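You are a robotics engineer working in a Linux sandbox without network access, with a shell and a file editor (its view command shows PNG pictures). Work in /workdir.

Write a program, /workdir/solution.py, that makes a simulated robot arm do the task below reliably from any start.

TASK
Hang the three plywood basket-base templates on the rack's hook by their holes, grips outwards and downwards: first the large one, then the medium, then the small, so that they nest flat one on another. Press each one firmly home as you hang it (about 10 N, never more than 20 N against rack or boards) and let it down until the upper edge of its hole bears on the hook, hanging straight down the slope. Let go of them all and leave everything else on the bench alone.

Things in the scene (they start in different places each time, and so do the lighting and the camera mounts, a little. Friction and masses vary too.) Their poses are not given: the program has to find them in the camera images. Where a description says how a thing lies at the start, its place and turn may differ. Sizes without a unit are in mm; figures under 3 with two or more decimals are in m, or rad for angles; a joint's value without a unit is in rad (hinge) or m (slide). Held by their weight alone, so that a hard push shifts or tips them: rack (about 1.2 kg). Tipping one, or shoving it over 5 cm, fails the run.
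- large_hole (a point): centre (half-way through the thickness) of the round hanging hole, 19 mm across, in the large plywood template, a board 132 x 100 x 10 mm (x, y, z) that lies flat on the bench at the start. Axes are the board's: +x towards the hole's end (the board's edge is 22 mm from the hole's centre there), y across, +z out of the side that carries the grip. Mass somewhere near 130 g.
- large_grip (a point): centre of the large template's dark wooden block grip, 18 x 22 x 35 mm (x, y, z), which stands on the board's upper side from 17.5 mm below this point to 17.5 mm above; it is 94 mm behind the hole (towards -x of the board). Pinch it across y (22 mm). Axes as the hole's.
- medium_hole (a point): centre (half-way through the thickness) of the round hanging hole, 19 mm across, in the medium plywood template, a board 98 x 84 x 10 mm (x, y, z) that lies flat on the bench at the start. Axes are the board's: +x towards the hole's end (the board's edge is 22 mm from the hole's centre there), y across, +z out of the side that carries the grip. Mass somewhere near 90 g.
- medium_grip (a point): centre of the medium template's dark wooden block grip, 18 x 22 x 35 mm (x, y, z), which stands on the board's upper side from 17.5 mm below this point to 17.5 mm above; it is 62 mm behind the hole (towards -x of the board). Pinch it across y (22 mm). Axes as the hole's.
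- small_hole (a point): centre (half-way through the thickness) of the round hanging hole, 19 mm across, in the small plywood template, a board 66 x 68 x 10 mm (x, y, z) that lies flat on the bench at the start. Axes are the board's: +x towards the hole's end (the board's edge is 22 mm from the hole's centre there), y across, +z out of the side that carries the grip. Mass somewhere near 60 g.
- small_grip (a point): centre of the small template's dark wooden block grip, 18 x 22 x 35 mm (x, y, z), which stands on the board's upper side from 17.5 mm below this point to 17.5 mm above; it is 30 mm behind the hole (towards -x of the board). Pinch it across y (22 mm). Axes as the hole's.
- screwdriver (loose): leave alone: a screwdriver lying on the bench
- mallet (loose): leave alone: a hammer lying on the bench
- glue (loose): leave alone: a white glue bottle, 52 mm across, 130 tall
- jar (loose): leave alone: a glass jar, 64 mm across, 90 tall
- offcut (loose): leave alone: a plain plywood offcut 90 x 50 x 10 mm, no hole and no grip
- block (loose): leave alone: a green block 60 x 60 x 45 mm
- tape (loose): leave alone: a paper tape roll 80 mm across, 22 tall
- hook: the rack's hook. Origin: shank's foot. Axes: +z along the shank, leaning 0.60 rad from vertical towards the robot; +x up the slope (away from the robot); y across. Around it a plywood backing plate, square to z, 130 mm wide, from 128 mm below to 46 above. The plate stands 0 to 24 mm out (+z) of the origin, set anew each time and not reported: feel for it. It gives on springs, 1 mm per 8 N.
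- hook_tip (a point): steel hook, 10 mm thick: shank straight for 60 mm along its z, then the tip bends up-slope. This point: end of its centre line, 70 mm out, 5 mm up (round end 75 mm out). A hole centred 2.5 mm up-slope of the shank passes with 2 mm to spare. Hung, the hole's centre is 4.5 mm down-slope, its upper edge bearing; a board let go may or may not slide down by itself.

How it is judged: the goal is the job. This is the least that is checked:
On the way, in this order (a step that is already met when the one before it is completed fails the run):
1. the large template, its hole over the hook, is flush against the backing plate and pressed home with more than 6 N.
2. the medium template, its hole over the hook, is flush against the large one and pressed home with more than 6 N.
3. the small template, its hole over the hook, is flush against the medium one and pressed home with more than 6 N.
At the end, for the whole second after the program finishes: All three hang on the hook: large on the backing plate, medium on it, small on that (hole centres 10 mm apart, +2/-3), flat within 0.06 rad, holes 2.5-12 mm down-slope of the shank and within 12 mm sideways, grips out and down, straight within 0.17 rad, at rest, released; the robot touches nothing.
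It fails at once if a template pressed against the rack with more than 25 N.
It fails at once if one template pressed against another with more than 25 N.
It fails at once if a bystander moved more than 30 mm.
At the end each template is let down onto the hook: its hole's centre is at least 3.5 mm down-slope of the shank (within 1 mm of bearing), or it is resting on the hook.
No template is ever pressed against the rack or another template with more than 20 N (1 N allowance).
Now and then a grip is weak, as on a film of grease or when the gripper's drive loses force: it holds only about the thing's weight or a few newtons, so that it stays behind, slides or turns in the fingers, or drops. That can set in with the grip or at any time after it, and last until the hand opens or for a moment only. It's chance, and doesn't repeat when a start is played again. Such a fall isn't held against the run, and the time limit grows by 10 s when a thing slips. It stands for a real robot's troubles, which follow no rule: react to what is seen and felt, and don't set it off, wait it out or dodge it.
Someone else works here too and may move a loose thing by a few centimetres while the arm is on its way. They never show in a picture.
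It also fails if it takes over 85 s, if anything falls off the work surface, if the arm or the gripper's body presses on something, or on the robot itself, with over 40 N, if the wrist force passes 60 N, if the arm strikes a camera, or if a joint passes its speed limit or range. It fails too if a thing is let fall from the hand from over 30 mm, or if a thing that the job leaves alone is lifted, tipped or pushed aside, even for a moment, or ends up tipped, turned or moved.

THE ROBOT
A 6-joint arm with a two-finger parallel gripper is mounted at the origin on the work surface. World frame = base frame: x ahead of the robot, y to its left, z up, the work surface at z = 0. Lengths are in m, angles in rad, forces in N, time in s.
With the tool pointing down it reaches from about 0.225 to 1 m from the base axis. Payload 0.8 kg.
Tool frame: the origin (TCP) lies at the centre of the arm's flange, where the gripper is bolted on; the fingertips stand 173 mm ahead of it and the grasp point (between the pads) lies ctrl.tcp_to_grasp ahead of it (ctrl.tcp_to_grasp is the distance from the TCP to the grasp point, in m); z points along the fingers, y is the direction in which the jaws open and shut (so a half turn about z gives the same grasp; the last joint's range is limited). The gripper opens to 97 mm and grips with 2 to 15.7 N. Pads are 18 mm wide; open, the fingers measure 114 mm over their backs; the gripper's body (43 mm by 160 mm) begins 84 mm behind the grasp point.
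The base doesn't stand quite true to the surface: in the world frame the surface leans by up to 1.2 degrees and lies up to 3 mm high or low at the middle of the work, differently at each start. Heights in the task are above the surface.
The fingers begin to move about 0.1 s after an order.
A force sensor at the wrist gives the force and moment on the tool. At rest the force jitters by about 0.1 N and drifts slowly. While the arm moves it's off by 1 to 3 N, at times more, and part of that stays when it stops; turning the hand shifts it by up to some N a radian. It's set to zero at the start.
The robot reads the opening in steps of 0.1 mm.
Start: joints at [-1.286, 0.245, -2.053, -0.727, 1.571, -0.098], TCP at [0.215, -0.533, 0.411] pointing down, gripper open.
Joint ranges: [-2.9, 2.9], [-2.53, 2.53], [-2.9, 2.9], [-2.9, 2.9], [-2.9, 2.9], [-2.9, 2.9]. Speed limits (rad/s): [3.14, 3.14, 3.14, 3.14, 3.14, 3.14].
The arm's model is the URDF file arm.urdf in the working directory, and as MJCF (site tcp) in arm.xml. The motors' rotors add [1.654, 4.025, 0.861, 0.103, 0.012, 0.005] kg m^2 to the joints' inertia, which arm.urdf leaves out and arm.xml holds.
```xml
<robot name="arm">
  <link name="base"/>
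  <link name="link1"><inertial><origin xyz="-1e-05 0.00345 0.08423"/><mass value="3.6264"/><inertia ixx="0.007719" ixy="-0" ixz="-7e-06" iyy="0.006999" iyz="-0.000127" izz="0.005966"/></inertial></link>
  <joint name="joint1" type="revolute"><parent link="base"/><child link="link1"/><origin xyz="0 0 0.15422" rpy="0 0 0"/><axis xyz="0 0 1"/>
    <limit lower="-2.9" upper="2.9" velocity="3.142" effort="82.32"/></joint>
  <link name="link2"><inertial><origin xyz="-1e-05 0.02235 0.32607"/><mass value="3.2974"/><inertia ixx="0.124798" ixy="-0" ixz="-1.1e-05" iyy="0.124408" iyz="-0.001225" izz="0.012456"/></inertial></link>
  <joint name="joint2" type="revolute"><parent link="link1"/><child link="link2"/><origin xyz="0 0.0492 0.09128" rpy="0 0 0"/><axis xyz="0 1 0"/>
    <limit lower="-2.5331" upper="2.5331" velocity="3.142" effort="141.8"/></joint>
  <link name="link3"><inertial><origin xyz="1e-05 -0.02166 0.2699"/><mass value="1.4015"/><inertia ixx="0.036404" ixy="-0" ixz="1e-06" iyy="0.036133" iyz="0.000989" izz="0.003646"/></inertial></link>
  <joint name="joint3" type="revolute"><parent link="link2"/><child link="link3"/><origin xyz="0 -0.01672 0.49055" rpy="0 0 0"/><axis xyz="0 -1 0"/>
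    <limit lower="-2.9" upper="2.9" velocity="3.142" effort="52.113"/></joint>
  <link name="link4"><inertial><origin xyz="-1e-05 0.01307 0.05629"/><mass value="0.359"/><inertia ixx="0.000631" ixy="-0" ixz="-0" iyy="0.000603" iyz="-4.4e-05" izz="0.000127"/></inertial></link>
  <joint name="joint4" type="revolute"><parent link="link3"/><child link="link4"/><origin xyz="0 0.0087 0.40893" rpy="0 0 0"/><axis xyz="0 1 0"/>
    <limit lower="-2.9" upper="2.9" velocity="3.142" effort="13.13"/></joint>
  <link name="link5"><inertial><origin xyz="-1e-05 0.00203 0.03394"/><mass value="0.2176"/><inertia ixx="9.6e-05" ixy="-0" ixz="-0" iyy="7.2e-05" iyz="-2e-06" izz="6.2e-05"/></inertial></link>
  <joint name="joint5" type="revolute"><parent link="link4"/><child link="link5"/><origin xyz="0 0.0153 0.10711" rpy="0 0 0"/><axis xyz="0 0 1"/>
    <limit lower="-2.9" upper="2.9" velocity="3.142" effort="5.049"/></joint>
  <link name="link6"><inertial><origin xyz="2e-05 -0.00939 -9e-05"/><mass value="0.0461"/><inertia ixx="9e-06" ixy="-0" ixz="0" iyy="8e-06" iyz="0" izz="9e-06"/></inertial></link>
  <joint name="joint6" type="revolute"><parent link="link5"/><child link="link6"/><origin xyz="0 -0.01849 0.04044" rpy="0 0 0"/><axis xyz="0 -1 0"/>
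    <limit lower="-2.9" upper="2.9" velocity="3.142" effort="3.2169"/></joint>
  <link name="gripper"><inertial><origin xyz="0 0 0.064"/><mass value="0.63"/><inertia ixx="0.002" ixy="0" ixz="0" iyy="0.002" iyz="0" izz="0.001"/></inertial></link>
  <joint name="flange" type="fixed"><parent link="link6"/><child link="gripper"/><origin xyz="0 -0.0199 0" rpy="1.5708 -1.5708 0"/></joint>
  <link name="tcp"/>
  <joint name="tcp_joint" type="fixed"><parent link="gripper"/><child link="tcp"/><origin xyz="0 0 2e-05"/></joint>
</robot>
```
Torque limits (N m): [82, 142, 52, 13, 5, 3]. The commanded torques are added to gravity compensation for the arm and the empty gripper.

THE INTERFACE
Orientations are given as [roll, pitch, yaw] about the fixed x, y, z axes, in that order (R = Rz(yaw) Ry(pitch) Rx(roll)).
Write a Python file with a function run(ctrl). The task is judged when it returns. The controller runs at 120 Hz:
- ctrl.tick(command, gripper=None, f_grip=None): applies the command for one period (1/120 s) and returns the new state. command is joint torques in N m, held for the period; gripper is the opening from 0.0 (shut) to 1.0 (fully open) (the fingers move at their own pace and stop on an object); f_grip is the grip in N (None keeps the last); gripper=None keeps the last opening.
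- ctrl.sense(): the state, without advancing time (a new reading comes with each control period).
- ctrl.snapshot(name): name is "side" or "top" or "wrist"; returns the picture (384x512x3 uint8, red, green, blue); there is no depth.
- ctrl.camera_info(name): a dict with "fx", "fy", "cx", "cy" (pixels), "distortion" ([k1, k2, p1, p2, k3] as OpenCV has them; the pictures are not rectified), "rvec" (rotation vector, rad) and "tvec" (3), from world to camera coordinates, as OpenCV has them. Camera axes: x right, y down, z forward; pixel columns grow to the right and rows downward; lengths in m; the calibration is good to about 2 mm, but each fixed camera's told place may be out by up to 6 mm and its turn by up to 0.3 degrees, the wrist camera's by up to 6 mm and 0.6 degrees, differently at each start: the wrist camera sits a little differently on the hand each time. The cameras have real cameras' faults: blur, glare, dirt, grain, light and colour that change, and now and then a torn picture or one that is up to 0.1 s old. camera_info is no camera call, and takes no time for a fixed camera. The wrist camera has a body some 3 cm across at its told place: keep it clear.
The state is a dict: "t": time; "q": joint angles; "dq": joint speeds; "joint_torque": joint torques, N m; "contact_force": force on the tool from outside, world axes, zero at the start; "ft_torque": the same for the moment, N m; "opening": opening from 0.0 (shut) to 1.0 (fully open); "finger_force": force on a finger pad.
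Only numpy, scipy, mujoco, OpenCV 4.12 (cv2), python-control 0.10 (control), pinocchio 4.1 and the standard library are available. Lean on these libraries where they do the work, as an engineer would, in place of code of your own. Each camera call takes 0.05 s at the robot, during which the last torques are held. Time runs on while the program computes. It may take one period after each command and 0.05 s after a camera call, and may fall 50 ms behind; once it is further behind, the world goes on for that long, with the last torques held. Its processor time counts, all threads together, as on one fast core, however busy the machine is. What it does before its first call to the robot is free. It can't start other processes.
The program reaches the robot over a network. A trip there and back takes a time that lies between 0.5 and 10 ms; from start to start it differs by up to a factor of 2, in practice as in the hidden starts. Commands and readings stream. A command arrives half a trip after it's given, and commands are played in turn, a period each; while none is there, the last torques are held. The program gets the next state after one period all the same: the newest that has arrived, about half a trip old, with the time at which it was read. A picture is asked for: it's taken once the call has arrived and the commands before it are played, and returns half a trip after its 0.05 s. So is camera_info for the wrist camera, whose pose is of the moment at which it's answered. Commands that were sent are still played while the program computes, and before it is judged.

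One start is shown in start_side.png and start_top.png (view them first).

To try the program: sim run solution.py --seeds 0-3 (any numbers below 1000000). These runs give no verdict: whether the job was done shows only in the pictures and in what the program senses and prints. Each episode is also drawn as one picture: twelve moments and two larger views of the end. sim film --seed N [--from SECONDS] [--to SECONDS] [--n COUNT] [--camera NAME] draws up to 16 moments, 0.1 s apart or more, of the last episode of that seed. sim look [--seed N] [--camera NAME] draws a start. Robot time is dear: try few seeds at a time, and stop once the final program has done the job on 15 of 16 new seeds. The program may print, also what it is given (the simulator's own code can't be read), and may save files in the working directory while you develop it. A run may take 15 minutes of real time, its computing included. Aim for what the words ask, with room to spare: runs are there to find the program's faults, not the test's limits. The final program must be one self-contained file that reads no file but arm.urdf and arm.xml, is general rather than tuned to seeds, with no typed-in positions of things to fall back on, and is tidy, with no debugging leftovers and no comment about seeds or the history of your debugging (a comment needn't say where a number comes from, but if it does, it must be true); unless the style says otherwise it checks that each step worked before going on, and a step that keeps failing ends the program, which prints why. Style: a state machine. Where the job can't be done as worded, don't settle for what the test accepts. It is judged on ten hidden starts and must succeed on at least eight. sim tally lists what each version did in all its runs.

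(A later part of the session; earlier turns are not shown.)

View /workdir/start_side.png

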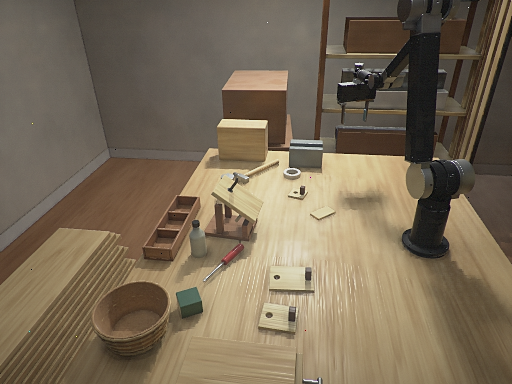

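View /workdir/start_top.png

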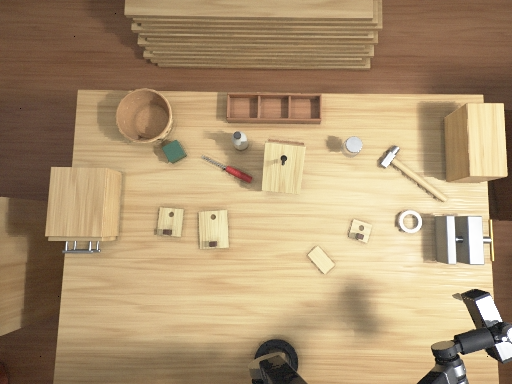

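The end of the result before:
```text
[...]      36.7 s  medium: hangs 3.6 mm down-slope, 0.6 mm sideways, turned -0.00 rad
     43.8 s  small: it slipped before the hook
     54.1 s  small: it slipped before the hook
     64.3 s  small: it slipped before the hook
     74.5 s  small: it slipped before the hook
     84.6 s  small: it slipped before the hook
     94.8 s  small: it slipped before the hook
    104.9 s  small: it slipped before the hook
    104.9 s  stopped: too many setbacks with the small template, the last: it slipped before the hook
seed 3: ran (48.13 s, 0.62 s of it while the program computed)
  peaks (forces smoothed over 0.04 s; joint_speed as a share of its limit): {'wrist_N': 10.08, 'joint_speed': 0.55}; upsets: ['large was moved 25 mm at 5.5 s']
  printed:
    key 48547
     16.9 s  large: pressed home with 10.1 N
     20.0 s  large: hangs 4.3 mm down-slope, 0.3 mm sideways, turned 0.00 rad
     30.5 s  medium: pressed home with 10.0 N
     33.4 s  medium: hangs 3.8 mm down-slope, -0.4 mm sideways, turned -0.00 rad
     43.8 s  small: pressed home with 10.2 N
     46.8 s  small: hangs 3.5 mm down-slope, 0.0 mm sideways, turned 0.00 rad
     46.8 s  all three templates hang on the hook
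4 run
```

```bash
cd /workdir; wc -l solution.py; python show.py 85997 33 70; cp m.png m1.png; python show.py 72549 36 56 | tail -22; cp m.png m2.png; python show.py 3072 1 40
```

View /workdir/m1.png

View /workdir/m.png

```text
1146 solution.py
calibrate@0.0 survey@0.1 measure_rack@0.3 locate@4.6 approach@6.6 grasp@7.4 lift@8.7 carry@9.3 aim@11.9 thread@13.1 press@14.9 let_down@16.3 release@17.5 verify@18.4 locate@19.1 approach@20.8 grasp@21.6 lift@22.9 carry@23.5 aim@25.4 thread@26.6 press@28.1 let_down@29.5 release@30.8 verify@31.7 locate@32.4 approach@34.3 grasp@35.0 lift@36.4 carry@37.0 set_down@38.8 locate@42.7 approach@43.5 grasp@44.2 lift@45.6 carry@46.2 set_down@48.0 locate@51.9 approach@52.6 grasp@53.4 lift@54.8 carry@55.4 aim@57.2 thread@58.4 press@59.6 let_down@61.0 release@64.2 verify@65.1
34.3 locate find_template 1.52 fit 0.84 [ 535.2 -334.     7.2]
35.0 approach find_template 1.41 fit 0.68 [ 535.3 -334.2    9.7]
36.4 grasp fit 0.82 [ 535.4 -333.7    9.6] held [ 0.2  0.5 -0.2] [  2.4 -10.5  -2.8]
37.0 lift fit 0.82 [ 535.5 -333.9   30.9] held [ 0.1  0.4 -0.7] [  3.7 -13.   -3.3]
38.8 carry fit 0.75 [ 626.  -120.   268.7] held [ 1.6 -1.   2. ] [  6.2 -32.8 -10.9]
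40.4 set_down fit 0.80 [ 535.9 -333.3   81.7] held [ 0.1  0.3 -0.9] [  7.7 -13.9  -5.5]
43.5 locate find_template 1.54 fit 0.79 [ 535.7 -332.9    7.3]
44.2 approach find_template 1.38 fit 0.70 [ 535.6 -332.9    6.6]
45.6 grasp fit 0.85 [ 536.1 -332.4    8.9] held [0.6 0.3 2.2] [  2.2 -28.   -1.4]
46.2 lift fit 0.82 [ 536.4 -332.6   30.8] held [0.6 0.3 2.3] [  3.  -28.1  -3.3]
48.0 carry fit 0.75 [ 626.2 -120.1  268.5] held [ 2.1 -1.2  4.8] [  5.3 -39.3  -5.4]
49.6 set_down fit 0.78 [ 536.9 -332.2   84.1] held [0.5 0.1 2.1] [  7.  -15.9  -5.2]
52.6 locate find_template 1.52 fit 0.84 [ 536.2 -331.6    7.9]
53.4 approach find_template 1.42 fit 0.70 [ 536.5 -331.7    9.4]
54.8 grasp fit 0.87 [ 536.6 -331.1    9.4] held [ 0.2  0.4 -0. ] [  2.5 -12.   -2.7]
55.4 lift fit 0.82 [ 536.7 -331.3   30.9] held [ 0.2  0.4 -0.3] [  3.6 -14.   -4. ]
57.2 carry fit 0.82 [ 627.5 -118.7  265.4] held [ 0.9  0.4 -1. ] [ 3.5 -8.9 -5.2]
58.0 aim fit 0.71 [ 652.3 -121.9  225.5] held [-0.8  0.3 -0.9] [ 4.7 -2.8 -5.3]
61.0 press fit 0.77 [ 678.  -125.1  194.5] held [ 0.6  0.3 -1. ] [ 4.  -2.8 -2.9]
64.2 let_down fit 0.80 [ 672.5 -124.1  191. ] held [ 0.8  0.4 -1. ] [ 1.9 -5.8  0.4]
65.9 verify find_template 1.05 fit 0.81 [ 672.6 -124.   190.4]
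calibrate@0.0 survey@0.1 measure_rack@0.3 locate@5.1 approach@7.1 grasp@7.9 lift@9.3 carry@9.9 aim@11.7 thread@12.8 press@15.0 let_down@16.5 release@17.7 verify@18.6 search@19.7 locate@22.3 search@24.5 locate@26.4 search@27.9 locate@30.3 approach@33.9
3.3 measure_rack find_rack 1.35
4.2 measure_rack
5.1 measure_rack rack [677.5  28.5 158.7] [  0.4  13.  182.4] out 13.4 share 0.82 dm [-1.   0.3  0.9]
7.1 locate find_template 1.33 fit 0.86 [ 475.8 -236.6    8.6]
7.9 approach find_template 1.27 fit 0.84 [ 475.6 -236.5    7.8]
9.3 grasp fit 0.95 [ 475.9 -236.4    7.3] held [ 0.3 -0.2 -0.5] [-1.1 12.5  1.3]
9.9 lift fit 0.93 [ 476.2 -236.3   28.7] held [ 0.6 -0.1 -0.8] [-2.5 13.8  1.8]
11.7 carry fit 0.88 [613.   16.6 261.1] held [ 0.5 -0.2 -0.5] [-4.4  7.5 -0.1]
12.5 aim fit 0.95 [639.1  21.6 220.6] held [ 0.4 -0.2 -0.3] [-5.8  5.8  0. ]
16.5 press fit 0.84 [677.   28.6 164.8] held [ 0.5 -0.1 -0.1] [-5.   3.5  0.3]
19.3 verify find_template 0.69
19.5 verify find_template 0.68
19.7 verify find_template 0.68
20.9 search find_template 0.86 fit 0.38 [676.4 131.6 176.3] fit 0.47 [657.6 115.3 200.2]
22.3 search find_template 0.76 fit 0.62 [422.9 308.5   7.4]
24.3 locate find_template 0.72
24.5 locate find_template 0.72
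26.4 search find_template 0.77 fit 0.72 [701.8 -50.2   3.4]
30.3 search find_template 0.80 fit 0.73 [610.4  13.2 111.5]
33.9 locate find_template 0.93 fit 0.97 [682.5  28.6 160.4]
Traceback (most recent call last):
  File "/workdir/show.py", line 18, in <module>
    L,S,E=load(sys.argv[1]); t0,t1=(map(float,sys.argv[2:4]) if len(sys.argv)>2 else (0,200))
          ~~~~^^^^^^^^^^^^^
  File "/workdir/show.py", line 10, in load
    L,S,E=pickle.load(open(f'd/r_{k}.pk','rb')); return np.array(L),S,E
                      ~~~~^^^^^^^^^^^^^^^^^^^^
FileNotFoundError: [Errno 2] No such file or directory: 'd/r_72549.pk'
```

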